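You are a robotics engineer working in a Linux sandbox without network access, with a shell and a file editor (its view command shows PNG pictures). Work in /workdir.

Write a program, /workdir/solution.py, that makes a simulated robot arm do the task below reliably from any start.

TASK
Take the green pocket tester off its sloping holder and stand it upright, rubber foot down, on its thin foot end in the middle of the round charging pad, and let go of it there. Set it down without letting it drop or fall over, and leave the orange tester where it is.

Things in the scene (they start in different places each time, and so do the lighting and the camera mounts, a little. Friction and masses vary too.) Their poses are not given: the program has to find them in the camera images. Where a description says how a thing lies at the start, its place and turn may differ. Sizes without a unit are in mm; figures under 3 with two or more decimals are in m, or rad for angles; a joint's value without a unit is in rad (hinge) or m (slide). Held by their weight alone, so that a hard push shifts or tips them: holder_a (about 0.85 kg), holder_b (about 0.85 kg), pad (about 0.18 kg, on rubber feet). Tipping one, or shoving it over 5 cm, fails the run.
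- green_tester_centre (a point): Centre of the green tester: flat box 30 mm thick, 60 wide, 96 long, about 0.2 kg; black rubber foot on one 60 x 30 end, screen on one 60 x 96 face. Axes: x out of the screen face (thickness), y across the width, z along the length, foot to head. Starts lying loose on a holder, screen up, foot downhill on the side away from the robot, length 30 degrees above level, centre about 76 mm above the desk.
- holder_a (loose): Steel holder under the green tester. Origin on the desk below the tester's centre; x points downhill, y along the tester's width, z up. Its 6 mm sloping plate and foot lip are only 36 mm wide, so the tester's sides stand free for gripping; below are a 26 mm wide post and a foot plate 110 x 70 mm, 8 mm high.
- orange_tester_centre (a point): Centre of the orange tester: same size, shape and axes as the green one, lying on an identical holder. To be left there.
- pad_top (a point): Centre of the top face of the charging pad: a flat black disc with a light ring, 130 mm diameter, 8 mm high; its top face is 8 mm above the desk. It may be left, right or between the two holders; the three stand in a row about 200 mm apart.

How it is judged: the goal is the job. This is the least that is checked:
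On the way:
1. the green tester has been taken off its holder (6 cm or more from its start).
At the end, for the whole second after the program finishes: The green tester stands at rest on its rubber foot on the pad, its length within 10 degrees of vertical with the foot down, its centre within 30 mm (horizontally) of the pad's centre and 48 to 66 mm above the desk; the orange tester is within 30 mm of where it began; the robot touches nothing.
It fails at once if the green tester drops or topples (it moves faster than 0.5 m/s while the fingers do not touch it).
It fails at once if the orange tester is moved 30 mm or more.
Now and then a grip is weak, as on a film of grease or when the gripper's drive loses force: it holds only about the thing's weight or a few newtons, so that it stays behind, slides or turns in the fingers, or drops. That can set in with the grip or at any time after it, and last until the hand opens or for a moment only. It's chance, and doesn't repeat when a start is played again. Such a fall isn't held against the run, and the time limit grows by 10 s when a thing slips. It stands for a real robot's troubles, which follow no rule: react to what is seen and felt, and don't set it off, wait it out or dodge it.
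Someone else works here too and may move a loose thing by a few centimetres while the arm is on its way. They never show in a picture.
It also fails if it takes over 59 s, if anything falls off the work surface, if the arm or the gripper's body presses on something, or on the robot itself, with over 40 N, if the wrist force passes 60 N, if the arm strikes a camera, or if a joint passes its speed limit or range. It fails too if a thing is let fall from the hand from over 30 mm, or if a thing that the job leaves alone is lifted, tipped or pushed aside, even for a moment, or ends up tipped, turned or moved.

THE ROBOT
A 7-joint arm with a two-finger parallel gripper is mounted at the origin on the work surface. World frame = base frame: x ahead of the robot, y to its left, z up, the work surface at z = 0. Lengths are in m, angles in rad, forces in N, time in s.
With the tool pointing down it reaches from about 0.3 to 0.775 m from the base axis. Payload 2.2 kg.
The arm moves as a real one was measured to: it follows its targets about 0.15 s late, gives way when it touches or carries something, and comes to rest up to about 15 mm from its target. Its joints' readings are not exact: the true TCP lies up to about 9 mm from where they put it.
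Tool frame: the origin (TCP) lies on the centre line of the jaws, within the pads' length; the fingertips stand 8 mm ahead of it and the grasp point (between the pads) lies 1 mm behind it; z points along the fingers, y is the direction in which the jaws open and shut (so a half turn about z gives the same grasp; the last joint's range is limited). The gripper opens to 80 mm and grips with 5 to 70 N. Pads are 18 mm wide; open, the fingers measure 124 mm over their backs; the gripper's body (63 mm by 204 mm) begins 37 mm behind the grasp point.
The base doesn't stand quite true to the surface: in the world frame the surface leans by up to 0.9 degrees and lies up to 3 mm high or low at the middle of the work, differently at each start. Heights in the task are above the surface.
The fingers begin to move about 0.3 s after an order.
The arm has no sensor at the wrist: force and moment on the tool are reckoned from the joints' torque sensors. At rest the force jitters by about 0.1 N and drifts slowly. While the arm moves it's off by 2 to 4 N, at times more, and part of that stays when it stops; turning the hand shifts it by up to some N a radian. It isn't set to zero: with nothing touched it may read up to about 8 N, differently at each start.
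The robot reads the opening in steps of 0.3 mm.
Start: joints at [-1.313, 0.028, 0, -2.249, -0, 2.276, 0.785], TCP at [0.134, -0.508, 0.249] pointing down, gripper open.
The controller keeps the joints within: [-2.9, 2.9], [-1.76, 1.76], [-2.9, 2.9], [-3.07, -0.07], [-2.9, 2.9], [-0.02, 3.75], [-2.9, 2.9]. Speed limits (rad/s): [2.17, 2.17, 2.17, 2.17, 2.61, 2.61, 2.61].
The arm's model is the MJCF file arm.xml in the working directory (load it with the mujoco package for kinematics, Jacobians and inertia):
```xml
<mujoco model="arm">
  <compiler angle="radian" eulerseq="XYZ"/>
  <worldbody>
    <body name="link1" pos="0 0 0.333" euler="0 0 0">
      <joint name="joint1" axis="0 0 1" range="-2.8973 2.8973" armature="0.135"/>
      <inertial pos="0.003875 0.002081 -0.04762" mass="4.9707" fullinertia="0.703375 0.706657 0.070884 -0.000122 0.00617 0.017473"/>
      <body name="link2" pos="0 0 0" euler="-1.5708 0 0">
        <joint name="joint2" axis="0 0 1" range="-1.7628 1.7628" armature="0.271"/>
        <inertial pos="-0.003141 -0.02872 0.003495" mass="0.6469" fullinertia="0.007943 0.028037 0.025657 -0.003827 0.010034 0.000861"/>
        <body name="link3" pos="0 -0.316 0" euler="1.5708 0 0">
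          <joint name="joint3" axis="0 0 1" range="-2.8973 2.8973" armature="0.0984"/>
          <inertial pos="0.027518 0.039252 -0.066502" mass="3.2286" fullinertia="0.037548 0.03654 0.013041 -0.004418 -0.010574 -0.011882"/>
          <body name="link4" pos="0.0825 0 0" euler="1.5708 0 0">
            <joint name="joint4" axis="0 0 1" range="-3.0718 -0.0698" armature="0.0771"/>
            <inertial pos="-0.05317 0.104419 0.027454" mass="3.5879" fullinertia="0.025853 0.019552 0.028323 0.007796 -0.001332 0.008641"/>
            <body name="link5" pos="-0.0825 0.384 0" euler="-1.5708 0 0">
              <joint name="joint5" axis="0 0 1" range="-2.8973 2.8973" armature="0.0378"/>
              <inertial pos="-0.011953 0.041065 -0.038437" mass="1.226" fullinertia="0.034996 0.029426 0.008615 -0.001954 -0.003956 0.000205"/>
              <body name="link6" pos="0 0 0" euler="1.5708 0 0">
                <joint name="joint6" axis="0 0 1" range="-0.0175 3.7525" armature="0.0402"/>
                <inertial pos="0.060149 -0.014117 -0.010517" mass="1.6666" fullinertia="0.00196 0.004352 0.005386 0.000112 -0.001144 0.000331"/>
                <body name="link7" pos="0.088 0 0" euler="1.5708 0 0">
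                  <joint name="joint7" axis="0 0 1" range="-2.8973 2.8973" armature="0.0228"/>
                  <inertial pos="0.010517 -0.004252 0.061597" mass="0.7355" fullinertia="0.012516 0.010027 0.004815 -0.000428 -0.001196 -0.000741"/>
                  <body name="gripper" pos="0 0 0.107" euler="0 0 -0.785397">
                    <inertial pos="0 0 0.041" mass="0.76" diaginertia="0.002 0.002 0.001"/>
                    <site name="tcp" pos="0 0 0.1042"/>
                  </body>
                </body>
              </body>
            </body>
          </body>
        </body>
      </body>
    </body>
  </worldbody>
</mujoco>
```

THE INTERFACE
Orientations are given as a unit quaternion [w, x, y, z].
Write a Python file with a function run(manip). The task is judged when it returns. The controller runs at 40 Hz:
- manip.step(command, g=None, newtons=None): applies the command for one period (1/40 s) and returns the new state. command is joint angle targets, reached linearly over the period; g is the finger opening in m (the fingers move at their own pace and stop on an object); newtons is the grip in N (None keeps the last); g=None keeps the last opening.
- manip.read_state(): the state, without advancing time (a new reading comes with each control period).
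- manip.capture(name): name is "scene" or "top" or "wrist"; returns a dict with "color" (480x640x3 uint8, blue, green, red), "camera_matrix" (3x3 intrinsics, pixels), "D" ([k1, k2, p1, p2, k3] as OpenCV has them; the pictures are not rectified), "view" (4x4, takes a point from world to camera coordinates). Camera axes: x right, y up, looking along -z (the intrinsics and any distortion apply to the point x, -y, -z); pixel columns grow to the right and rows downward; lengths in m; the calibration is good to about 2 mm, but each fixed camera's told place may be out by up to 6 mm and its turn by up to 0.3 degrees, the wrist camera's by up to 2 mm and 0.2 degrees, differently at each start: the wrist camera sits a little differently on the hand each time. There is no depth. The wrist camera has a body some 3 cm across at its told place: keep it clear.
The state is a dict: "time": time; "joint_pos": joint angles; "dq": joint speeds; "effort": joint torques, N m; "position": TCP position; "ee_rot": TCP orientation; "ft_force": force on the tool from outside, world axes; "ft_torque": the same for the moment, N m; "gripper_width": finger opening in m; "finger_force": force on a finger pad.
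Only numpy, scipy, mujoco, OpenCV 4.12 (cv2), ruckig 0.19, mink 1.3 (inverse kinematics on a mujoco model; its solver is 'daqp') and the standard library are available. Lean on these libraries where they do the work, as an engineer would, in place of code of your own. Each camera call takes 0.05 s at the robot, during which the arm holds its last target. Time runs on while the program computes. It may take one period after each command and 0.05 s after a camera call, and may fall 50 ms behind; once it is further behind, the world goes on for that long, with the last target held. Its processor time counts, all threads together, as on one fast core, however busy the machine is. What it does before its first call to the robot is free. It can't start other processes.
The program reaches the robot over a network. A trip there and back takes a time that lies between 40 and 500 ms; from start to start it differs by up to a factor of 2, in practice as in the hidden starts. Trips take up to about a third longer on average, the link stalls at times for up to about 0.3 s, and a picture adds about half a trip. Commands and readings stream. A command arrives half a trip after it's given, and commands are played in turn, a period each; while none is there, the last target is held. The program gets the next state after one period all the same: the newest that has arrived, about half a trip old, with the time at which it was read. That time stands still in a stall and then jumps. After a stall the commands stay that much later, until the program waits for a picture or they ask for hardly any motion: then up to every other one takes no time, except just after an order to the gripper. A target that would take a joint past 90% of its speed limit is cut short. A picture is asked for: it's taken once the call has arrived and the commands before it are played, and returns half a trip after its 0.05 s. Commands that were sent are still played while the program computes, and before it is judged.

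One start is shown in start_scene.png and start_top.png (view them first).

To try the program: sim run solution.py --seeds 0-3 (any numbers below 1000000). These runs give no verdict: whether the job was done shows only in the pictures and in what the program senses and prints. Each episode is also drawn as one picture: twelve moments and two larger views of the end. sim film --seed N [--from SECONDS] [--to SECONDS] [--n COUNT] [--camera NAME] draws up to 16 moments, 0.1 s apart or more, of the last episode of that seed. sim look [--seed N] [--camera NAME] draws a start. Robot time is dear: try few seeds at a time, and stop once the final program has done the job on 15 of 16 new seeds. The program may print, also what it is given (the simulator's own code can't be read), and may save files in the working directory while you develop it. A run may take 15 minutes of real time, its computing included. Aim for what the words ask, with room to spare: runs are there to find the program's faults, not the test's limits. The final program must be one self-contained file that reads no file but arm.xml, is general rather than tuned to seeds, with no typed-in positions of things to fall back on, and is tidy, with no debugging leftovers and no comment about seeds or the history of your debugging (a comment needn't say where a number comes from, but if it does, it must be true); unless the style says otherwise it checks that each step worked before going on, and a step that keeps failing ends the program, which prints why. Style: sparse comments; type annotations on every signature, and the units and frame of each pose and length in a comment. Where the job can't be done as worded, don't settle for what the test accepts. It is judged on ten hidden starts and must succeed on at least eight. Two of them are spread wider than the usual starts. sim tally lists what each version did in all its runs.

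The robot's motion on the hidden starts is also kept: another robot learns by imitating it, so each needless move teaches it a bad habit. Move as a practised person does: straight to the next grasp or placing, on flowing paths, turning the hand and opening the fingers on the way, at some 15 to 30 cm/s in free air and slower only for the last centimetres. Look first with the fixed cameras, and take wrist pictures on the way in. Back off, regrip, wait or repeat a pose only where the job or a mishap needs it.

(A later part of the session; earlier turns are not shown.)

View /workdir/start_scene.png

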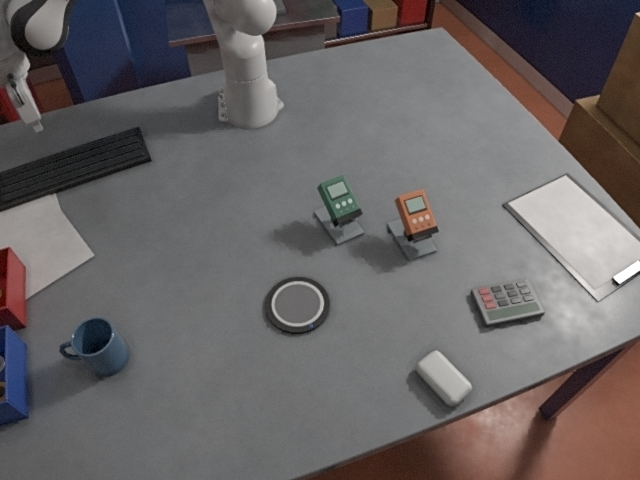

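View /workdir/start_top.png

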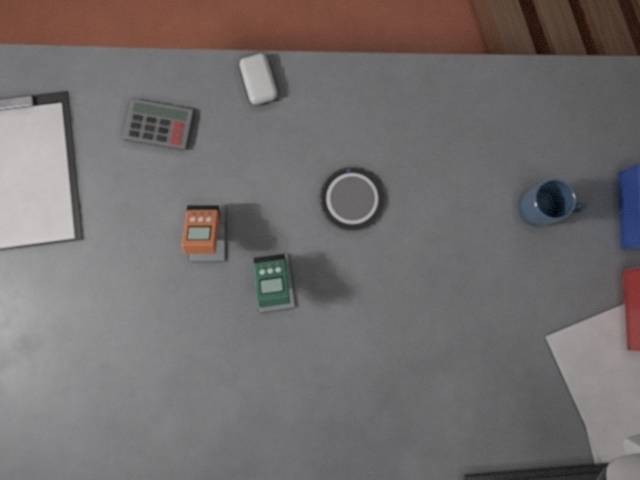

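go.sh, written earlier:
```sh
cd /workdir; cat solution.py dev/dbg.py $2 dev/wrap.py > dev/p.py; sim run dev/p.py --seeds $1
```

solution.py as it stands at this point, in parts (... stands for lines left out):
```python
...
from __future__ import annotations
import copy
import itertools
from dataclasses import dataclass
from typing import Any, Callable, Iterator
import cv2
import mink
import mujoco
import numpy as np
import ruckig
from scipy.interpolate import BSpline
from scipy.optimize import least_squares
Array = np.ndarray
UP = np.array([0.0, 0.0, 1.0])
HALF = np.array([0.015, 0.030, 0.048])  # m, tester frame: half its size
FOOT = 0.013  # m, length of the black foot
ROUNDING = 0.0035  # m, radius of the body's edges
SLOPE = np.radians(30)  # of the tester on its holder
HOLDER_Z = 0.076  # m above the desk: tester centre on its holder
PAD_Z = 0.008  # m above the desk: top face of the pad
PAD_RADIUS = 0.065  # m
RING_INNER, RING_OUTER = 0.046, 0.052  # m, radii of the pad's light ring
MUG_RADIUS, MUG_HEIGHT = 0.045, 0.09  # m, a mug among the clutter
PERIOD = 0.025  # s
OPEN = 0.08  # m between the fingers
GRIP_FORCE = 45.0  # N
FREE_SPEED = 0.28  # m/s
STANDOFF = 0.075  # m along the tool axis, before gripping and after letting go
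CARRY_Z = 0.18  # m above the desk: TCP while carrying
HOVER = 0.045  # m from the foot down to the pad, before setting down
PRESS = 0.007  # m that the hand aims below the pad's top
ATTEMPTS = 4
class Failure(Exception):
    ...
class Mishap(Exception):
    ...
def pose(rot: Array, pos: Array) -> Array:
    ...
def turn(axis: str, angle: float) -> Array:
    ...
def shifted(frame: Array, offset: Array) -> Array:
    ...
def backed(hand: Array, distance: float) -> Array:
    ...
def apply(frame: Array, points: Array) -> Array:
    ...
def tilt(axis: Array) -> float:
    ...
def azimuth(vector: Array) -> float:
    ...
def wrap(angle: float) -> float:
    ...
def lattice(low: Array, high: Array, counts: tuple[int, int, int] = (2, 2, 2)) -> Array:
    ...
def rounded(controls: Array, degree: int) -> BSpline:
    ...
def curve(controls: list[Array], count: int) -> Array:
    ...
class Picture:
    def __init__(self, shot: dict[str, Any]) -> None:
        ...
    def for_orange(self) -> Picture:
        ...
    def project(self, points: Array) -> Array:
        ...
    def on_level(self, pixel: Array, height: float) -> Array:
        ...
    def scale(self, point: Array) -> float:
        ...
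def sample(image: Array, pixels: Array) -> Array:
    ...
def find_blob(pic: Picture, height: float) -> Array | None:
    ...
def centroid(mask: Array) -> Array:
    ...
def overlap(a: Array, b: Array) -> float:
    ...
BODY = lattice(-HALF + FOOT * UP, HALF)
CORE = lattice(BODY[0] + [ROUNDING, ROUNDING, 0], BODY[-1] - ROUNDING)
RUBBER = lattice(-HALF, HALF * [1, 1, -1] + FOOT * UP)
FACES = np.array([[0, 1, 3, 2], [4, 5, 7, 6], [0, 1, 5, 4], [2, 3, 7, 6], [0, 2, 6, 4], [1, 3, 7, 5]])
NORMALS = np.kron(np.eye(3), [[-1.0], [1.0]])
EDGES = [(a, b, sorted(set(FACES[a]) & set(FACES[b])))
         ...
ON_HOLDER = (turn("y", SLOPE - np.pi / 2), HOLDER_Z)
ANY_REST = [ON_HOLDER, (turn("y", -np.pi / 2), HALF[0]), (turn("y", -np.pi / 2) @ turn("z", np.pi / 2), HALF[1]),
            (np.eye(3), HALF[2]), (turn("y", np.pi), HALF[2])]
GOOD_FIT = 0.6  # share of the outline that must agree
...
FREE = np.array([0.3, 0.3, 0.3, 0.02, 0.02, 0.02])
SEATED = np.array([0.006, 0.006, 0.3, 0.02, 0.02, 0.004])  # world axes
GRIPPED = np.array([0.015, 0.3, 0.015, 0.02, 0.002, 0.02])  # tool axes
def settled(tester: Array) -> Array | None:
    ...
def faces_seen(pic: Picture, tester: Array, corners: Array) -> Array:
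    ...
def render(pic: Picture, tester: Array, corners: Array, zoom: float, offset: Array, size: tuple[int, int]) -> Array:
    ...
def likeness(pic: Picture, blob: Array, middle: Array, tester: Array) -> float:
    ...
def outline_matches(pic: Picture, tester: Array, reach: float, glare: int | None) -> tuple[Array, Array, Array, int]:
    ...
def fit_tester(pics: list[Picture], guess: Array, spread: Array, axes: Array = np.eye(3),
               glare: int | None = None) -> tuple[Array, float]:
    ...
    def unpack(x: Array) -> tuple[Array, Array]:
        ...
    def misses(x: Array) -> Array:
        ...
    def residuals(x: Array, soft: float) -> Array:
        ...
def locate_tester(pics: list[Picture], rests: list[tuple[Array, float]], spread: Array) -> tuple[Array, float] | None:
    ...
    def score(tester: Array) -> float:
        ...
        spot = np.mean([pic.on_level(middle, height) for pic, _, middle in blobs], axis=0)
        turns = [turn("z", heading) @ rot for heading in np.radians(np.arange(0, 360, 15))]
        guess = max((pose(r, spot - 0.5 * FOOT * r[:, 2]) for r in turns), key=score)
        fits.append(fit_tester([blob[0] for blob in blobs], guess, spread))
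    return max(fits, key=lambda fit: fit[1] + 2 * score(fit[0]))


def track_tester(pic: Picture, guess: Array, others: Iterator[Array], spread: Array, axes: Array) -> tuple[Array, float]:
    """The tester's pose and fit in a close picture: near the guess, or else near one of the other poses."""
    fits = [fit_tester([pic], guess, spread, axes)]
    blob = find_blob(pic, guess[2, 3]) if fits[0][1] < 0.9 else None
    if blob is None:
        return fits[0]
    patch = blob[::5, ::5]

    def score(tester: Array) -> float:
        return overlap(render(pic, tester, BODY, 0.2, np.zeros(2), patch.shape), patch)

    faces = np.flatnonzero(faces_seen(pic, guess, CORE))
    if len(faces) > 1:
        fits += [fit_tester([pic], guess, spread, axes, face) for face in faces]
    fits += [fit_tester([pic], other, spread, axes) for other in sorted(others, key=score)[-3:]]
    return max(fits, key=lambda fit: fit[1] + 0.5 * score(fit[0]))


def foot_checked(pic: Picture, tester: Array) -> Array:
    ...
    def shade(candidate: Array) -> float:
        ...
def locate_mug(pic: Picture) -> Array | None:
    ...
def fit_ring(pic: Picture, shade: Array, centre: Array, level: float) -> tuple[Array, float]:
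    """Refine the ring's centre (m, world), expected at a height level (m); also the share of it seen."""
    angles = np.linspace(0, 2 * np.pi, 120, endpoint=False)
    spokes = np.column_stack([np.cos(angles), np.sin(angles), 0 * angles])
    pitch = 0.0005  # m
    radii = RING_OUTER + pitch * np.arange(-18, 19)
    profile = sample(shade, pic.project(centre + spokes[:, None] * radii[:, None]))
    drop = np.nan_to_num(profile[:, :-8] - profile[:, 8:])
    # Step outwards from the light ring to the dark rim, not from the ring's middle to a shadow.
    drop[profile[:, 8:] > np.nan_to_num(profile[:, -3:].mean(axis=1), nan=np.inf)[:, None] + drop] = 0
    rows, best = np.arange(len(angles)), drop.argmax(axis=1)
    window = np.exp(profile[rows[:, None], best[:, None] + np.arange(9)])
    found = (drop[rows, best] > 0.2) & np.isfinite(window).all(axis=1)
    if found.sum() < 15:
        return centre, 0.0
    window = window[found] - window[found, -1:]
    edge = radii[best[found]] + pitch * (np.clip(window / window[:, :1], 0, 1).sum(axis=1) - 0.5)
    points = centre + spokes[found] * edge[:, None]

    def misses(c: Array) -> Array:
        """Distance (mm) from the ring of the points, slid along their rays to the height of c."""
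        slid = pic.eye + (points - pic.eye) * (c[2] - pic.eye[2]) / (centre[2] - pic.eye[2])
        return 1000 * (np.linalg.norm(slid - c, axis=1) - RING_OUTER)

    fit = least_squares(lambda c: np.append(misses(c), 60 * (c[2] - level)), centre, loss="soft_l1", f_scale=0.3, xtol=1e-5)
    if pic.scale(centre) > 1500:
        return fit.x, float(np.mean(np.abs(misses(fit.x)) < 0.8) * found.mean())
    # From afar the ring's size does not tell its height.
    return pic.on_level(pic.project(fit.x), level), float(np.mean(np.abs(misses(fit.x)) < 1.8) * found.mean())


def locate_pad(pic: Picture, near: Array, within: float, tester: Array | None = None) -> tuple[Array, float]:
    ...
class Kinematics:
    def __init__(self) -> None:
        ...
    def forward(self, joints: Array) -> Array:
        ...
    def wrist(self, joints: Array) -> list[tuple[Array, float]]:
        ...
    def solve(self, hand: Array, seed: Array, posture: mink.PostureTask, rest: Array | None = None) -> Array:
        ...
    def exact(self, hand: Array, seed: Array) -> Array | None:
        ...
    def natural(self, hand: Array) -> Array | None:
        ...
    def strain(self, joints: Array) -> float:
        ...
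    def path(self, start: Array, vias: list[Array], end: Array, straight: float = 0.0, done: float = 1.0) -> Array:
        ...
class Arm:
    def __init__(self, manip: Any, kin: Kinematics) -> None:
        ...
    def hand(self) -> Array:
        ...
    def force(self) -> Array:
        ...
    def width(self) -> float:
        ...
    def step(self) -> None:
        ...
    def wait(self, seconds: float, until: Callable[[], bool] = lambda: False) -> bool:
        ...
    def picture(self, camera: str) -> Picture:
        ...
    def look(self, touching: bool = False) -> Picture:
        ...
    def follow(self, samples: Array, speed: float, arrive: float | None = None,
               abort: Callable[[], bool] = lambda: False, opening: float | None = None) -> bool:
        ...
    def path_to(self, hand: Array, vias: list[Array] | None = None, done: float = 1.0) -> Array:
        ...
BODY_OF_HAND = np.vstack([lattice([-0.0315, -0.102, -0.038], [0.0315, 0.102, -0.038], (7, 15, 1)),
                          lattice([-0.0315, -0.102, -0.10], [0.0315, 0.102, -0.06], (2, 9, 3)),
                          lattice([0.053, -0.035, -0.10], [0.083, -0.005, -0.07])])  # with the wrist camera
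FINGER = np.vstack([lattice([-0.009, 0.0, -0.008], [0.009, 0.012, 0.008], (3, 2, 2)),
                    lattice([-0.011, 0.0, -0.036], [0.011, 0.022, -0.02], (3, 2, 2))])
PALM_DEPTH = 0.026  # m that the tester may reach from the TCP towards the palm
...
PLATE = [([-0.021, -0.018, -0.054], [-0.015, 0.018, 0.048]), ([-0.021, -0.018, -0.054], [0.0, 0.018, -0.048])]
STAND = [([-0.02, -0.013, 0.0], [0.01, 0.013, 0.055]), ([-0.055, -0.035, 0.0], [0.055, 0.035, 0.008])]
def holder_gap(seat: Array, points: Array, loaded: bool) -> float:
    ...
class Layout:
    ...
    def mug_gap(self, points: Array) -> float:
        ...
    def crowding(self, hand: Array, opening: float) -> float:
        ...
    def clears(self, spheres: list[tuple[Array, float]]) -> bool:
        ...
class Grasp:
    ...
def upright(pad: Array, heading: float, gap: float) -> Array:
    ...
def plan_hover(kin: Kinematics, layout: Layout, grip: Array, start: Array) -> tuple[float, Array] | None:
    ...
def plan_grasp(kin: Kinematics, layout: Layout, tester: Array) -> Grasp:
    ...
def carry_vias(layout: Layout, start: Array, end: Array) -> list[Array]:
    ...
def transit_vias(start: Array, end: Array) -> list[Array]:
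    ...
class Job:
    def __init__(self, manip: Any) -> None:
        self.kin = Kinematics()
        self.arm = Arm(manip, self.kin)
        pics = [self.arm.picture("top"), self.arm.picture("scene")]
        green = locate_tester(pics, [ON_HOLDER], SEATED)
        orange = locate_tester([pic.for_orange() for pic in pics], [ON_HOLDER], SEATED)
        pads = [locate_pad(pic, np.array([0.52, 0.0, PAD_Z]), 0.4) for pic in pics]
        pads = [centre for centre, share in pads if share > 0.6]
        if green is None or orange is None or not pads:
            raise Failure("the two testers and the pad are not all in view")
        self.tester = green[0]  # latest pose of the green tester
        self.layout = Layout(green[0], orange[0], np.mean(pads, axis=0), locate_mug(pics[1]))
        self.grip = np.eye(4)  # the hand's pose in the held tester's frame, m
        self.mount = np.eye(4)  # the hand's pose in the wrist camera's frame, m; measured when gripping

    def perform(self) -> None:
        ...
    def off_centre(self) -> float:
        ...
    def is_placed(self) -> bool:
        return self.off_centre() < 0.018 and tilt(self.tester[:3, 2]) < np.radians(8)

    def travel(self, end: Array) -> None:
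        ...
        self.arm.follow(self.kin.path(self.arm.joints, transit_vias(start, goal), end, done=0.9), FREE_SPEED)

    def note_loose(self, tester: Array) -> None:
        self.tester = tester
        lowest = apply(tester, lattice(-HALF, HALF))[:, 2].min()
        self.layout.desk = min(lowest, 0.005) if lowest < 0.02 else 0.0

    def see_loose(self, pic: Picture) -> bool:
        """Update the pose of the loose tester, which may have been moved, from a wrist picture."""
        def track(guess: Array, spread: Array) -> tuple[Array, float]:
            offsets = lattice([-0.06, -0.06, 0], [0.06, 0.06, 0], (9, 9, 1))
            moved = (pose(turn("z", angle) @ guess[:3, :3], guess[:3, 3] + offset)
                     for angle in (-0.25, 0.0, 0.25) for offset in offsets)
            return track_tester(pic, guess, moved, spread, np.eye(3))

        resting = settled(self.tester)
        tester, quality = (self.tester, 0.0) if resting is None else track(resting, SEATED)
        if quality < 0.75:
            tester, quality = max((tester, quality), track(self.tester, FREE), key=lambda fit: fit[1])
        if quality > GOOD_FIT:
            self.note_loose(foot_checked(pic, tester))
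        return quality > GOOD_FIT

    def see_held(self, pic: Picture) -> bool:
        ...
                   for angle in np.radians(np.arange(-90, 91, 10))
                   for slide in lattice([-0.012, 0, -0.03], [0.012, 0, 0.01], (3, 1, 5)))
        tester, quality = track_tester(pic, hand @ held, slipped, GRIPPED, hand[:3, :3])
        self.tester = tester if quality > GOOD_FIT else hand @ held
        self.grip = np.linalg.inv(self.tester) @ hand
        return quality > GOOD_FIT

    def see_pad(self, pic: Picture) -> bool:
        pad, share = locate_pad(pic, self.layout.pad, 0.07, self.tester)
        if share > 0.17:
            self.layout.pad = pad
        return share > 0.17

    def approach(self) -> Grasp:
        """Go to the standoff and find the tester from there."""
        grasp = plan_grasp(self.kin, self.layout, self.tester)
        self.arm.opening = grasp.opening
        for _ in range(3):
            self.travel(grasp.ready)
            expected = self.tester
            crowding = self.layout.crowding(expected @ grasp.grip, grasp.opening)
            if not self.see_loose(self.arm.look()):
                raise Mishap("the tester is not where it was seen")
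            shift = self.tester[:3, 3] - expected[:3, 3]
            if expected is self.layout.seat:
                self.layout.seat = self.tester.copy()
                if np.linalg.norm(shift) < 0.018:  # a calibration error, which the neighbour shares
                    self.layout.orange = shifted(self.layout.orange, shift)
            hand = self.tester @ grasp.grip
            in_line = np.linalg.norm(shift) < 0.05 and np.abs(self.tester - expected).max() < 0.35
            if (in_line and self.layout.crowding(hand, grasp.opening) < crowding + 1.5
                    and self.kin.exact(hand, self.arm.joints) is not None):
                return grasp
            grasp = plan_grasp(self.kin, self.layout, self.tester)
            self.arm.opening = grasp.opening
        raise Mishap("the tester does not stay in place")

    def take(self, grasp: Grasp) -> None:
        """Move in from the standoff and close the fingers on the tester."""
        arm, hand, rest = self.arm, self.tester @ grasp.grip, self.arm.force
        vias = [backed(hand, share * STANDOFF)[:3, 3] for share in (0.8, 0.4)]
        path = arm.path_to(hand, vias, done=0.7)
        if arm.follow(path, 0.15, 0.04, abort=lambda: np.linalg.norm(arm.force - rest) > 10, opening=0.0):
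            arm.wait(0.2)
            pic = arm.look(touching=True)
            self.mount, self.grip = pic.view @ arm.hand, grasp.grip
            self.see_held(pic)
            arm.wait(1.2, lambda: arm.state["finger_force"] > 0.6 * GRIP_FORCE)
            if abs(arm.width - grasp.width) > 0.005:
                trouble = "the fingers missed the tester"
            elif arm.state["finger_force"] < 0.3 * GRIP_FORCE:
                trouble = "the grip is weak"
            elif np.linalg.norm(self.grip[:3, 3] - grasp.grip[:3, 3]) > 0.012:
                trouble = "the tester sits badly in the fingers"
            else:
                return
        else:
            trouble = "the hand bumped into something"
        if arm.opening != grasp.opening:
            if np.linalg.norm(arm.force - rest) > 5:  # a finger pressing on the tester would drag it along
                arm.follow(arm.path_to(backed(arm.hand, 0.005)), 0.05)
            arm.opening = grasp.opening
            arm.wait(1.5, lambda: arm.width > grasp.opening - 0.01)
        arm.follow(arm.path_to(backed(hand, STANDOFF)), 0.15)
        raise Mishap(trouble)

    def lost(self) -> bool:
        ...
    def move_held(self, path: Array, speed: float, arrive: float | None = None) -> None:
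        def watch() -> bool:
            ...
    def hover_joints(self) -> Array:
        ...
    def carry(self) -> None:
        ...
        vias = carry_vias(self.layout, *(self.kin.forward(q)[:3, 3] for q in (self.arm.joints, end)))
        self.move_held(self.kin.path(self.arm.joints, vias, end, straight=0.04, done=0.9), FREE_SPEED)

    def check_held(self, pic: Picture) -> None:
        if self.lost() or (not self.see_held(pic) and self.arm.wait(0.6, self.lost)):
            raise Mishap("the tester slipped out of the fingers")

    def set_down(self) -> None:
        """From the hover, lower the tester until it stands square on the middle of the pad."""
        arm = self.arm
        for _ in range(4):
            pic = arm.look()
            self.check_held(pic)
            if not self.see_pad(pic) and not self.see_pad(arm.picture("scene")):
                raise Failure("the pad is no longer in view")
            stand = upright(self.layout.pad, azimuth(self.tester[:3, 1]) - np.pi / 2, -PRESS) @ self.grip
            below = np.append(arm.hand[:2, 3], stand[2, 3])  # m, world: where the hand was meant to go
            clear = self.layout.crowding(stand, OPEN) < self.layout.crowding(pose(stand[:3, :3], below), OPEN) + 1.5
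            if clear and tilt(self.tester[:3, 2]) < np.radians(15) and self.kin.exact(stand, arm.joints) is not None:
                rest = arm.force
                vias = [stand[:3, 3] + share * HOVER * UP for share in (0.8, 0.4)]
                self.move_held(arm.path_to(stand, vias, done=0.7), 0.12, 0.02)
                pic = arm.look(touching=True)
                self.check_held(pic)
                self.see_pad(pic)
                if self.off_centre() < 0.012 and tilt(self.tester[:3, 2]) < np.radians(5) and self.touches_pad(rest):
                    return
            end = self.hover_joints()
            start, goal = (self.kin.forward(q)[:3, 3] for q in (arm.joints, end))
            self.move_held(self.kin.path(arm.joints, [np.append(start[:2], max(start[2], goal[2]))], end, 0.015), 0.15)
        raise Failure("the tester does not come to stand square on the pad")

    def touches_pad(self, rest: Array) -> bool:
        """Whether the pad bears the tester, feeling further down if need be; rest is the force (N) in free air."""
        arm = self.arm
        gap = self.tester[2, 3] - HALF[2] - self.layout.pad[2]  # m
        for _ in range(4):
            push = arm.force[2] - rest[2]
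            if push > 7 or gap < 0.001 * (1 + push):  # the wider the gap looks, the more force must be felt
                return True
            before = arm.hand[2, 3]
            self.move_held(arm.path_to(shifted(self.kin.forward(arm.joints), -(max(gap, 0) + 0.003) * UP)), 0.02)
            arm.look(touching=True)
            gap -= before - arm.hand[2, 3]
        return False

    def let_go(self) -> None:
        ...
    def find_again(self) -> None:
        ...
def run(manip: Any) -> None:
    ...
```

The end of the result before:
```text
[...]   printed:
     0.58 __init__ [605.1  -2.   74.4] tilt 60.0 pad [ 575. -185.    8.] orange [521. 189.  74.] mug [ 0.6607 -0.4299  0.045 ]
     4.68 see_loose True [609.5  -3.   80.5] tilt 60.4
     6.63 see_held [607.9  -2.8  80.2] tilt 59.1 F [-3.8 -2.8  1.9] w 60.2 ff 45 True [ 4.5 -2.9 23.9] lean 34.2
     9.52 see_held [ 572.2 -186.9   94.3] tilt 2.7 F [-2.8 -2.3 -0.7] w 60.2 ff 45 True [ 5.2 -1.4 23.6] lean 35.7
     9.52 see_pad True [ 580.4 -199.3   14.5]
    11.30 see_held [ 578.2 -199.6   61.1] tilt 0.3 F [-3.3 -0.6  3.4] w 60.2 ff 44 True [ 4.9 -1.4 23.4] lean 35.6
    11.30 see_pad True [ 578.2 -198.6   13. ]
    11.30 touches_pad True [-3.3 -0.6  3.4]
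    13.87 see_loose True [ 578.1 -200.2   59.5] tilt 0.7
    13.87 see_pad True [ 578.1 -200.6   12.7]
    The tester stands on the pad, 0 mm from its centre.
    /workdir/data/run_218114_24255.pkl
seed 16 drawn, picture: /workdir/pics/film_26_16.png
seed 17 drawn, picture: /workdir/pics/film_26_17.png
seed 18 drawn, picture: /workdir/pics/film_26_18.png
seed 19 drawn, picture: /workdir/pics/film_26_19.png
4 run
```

```bash
cd /workdir; python - <<'E'
s=open('solution.py').read()
def rep(a,b):
    global s
    assert s.count(a)>=1,a
    s=s.replace(a,b)
def between(a,b,new):
    global s
    i=s.index(a);j=s.index(b,i);s=s[:i]+new+s[j:]
rep('''        self.grip = np.eye(4)  #''','''        self.offset: Array | None = None  # m, world: from where the fixed cameras put things to where the hand finds them
        self.grip = np.eye(4)  #''')
rep("from where the fixed cameras put things to where the hand finds them","the wrist camera's places minus the fixed cameras'")
between("            if expected is self.layout.seat:","            hand = self.tester @ grasp.grip",'''            if self.offset is None:
                self.note_offset(shift)
''')
rep("    def see_loose(",'''    def note_offset(self, shift: Array) -> None:
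        """Carry the green tester's shift (m, world) over to the rest, unless it is too large for a calibration error."""
        self.offset = shift if np.linalg.norm(shift[:2]) < 0.014 else shift * UP
        self.layout.orange = shifted(self.layout.orange, self.offset)
        self.layout.pad = self.layout.pad + self.offset

    def see_loose(''')
rep('''        self.layout.desk = min(lowest, 0.005) if lowest < 0.02 else 0.0
''','''        self.layout.desk = min(lowest, 0.005) if lowest < 0.02 else 0.0
        if lowest > 0.025 and np.abs(tester[2, :3] - self.layout.seat[2, :3]).max() < 0.04:
            self.layout.seat = tester
''')
between("    def see_pad(","    def approach(",'''    def see_pad(self, pic: Picture, offset: Array = np.zeros(3)) -> bool:
        """Update the pad's place; offset (m, world) is added to what this camera sees."""
        pad, share = locate_pad(pic, self.layout.pad - offset, 0.07, shifted(self.tester, -offset))
        if share > 0.17:
            self.layout.pad = pad + offset
        return share > 0.17

''')
rep("        vias = [backed(hand, share * STANDOFF)[:3, 3] for share in (0.8, 0.4)]\n        path = arm.path_to(hand, vias, done=0.7)","        ahead = max(0.065, (hand - arm.hand)[:3, 3] @ hand[:3, 2])  # m\n        path = arm.path_to(hand, [backed(hand, share * ahead)[:3, 3] for share in (0.92, 0.55)], done=0.6)")
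between("    def set_down(","    def touches_pad",'''    def descent(self) -> Array:
        """The path from the hover to the pad; it keeps the heading unless that has become crowded or out of reach."""
        arm = self.arm
        stand = upright(self.layout.pad, azimuth(self.tester[:3, 1]) - np.pi / 2, 0.0) @ self.grip
        planned = pose(stand[:3, :3], np.append(arm.hand[:2, 3], stand[2, 3]))
        seed, top = arm.joints, max(0.6 * HOVER, 0.8 * (arm.hand[2, 3] - stand[2, 3]))  # top in m above the stand
        if (self.layout.crowding(stand, OPEN) > self.layout.crowding(planned, OPEN) + 1.5
                or self.kin.exact(stand, seed) is None):
            seed, top = self.hover_joints(), HOVER
            stand = shifted(self.kin.forward(seed), -HOVER * UP)
        end = self.kin.solve(shifted(stand, -PRESS * UP), seed, self.kin.relaxed)
        return self.kin.path(arm.joints, [stand[:3, 3] + share * top * UP for share in (1.0, 0.4)], end, done=0.6)

    def set_down(self) -> None:
        """From the hover, lower the tester until it stands square on the middle of the pad."""
        arm = self.arm
        for _ in range(4):
            pic = arm.look()
            self.check_held(pic)
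            if not self.see_pad(pic) and not self.see_pad(arm.picture("scene"), self.offset):
                raise Failure("the pad is no longer in view")
            if tilt(self.tester[:3, 2]) < np.radians(15):
                rest = arm.force
                self.move_held(self.descent(), 0.12, 0.02)
                pic = arm.look(touching=True)
                self.check_held(pic)
                self.see_pad(pic)
                if self.off_centre() < 0.014 and tilt(self.tester[:3, 2]) < np.radians(5) and self.touches_pad(rest):
                    return
            end = self.hover_joints()
            start, goal = (self.kin.forward(q)[:3, 3] for q in (arm.joints, end))
            self.move_held(self.kin.path(arm.joints, [np.append(start[:2], max(start[2], goal[2]))], end, 0.015), 0.15)
        raise Failure("the tester does not come to stand square on the pad")

''')
rep("self.off_centre() < 0.018 and","self.off_centre() < 0.02 and")
rep('''    fit = least_squares(lambda c: np.append(misses(c), 60 * (c[2] - level)), centre, loss="soft_l1", f_scale=0.3, xtol=1e-5)''','''    fit = least_squares(lambda c: np.append(misses(c), 60 * (c[2] - level)), centre,
                        loss="soft_l1", f_scale=0.3, xtol=1e-5)''')
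rep("others: Iterator[Array], spread: Array, axes: Array) ->","others: Iterator[Array],\n                 spread: Array, axes: Array) ->")
open('solution.py','w').write(s)
E
awk 'length>120{print FNR": "$0}' solution.py
cat > dev/f3.py <<'E'

_init=Job.__init__
def _i(self,m):
    _init(self,m); a=(self.tester[0,3]*1e5)%6.283; d=0.035*np.array([np.cos(a),np.sin(a),0]); print('OFFSET',d)
    self.tester=shifted(pose(turn('z',0.12)@self.tester[:3,:3],self.tester[:3,3]),d); self.layout.seat=self.tester
Job.__init__=_i
E
sh dev/go.sh 17-20 dev/f3.py
```

```text
461:         elbow, bend, roll, flange = (self.data.body(name).xpos.copy() for name in ("link4", "link6", "link7", "gripper"))
816:         """Carry the green tester's shift (m, world) over to the rest, unless it is too large for a calibration error."""
seed 17: ran (13.78 s, 0.43 s of it while the program computed)
  peaks (forces smoothed over 0.04 s; joint_speed as a share of its limit): {'wrist_N': 4.85, 'joint_speed': 0.4}
  printed:
     0.40 __init__ [ 575.4 -269.2   72.4] tilt 60.0 pad [445.  35.   8.] orange [544. 154.  73.] mug [ 0.6671 -0.3893  0.045 ]
    OFFSET [-0.025   0.0245  0.    ]
     3.62 see_loose True [ 580.9 -277.    79.4] tilt 60.7
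     5.86 see_held [ 580.4 -274.6   81.1] tilt 59.1 F [-1.8 -0.5 -0.9] w 59.9 ff 45 True [ 1.2 -2.5 24.5] lean 33.7
     8.75 see_held [448.1  43.3 102.4] tilt 2.0 F [-0.4 -0.7 -1.6] w 59.9 ff 45 True [ 1.5 -0.8 24.3] lean 34.5
     8.75 see_pad True [458.7  27.1  15.2]
    10.47 see_held [458.5  26.7  61.7] tilt 0.3 F [-0.7 -2.   2.3] w 59.9 ff 22 True [ 1.4 -0.8 24.6] lean 34.2
    10.47 see_pad True [456.9  27.5  13.9]
    10.47 touches_pad True [-0.7 -2.   2.3]
    12.43 see_loose True [459.5  25.2  61.2] tilt 0.6
    12.43 see_pad True [457.8  25.   13.9]
    The tester stands on the pad, 2 mm from its centre.
    /workdir/data/run_218201_29904.pkl
seed 18: ran (14.86 s, 0.48 s of it while the program computed)
  peaks (forces smoothed over 0.04 s; joint_speed as a share of its limit): {'wrist_N': 6.94, 'joint_speed': 0.48}; upsets: ['pad was moved 35 mm at 7.7 s']
  printed:
     0.53 __init__ [ 615.6 -278.7   73.4] tilt 60.0 pad [679. -34.   8.] orange [556. 163.  73.] mug [ 0.7041 -0.418   0.045 ]
    OFFSET [0.0179 0.0301 0.    ]
     4.01 see_loose True [ 616.2 -281.4   85.7] tilt 60.3
     6.12 see_held [ 615.  -279.9   84.7] tilt 60.2 F [-1.6 -4.4 -0.6] w 59.9 ff 45 True [ 5.3 -0.8 25.4] lean 35.5
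     8.97 see_held [677.  -43.1  99.4] tilt 5.0 F [-1.8 -3.4 -1.6] w 59.9 ff 45 True [ 5.6 -0.  25. ] lean 36.7
     8.97 see_pad True [711.8 -31.5  18.6]
    10.93 see_held [708.4 -33.6  66.3] tilt 0.5 F [-4.1 -0.7  5. ] w 59.9 ff 45 True [ 5.6 -0.  25. ] lean 37.0
    10.93 see_pad True [710.2 -29.5  17.7]
    10.93 touches_pad True [-4.1 -0.7  5. ]
    13.34 see_loose True [707.9 -35.8  63.1] tilt 0.5
    13.34 see_pad True [710.8 -31.6  16.1]
    The tester stands on the pad, 5 mm from its centre.
    /workdir/data/run_218205_9326.pkl
seed 19: ran (15.38 s, 0.3 s of it while the program computed)
  peaks (forces smoothed over 0.04 s; joint_speed as a share of its limit): {'wrist_N': 3.9, 'joint_speed': 0.46}
  printed:
     0.58 __init__ [605.1  -2.   74.4] tilt 60.0 pad [ 575. -185.    8.] orange [521. 189.  74.] mug [ 0.6607 -0.4299  0.045 ]
    OFFSET [0.0253 0.0242 0.    ]
     4.52 see_loose True [609.4  -3.2  81.1] tilt 60.1
     6.63 see_held [608.   -2.7  80.3] tilt 59.2 F [-2.9 -2.8  1.8] w 60.2 ff 44 True [ 5.  -3.  24.2] lean 34.7
     9.51 see_held [ 571.6 -188.9  101.4] tilt 2.7 F [-2.7 -2.1 -0.8] w 60.2 ff 44 True [ 5.5 -1.5 23.9] lean 36.2
     9.51 see_pad True [ 580.8 -199.6   14.7]
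    11.36 see_held [ 578.1 -200.    61.3] tilt 0.3 F [-3.1 -0.8  3.3] w 60.2 ff 44 True [ 5.4 -1.4 23.6] lean 36.3
    11.36 see_pad True [ 578.3 -198.7   12.9]
    11.36 touches_pad True [-3.1 -0.8  3.3]
    13.89 see_loose True [ 577.7 -200.5   59.5] tilt 0.8
    13.89 see_pad True [ 578.2 -200.6   12.7]
    The tester stands on the pad, 1 mm from its centre.
    /workdir/data/run_218206_24255.pkl
seed 20: ran (13.74 s, 0.33 s of it while the program computed)
  peaks (forces smoothed over 0.04 s; joint_speed as a share of its limit): {'wrist_N': 3.69, 'joint_speed': 0.43}; upsets: ['pad was moved 26 mm at 3.3 s']
  printed:
     0.37 __init__ [ 545.3 -156.1   72.9] tilt 60.0 pad [471. -15.   8.] orange [585. 167.  74.] mug [ 0.7115 -0.4185  0.045 ]
    OFFSET [ 0.0002 -0.035   0.    ]
     3.77 see_loose True [ 545.8 -159.7   80.3] tilt 60.3
     5.83 see_held [ 547.1 -158.8   83.2] tilt 59.1 F [-3.7 -6.6 -0.8] w 60.2 ff 45 True [-1.1 -0.7 25.2] lean 34.0
     8.76 see_held [474.7  -3.7 101.8] tilt 3.4 F [ 0.  -4.5  0.7] w 59.9 ff 45 True [-0.7 -0.4 25.1] lean 34.9
     8.76 see_pad True [455.7  -5.   12.4]
    10.48 see_held [451.8  -4.3  61. ] tilt 1.5 F [-0.8 -4.6  6. ] w 59.9 ff 45 True [-0.7 -0.5 25.1] lean 34.6
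    10.48 see_pad True [456.   -4.   12.3]
    10.48 touches_pad True [-0.8 -4.6  6. ]
    12.40 see_loose True [453.   -4.6  59.7] tilt 0.9
    12.40 see_pad True [455.4  -6.2  12.4]
    The tester stands on the pad, 3 mm from its centre.
    /workdir/data/run_218205_36534.pkl
seed 17 drawn, picture: /workdir/pics/film_30_17.png
seed 18 drawn, picture: /workdir/pics/film_30_18.png
seed 19 drawn, picture: /workdir/pics/film_30_19.png
seed 20 drawn, picture: /workdir/pics/film_30_20.png
4 run
```

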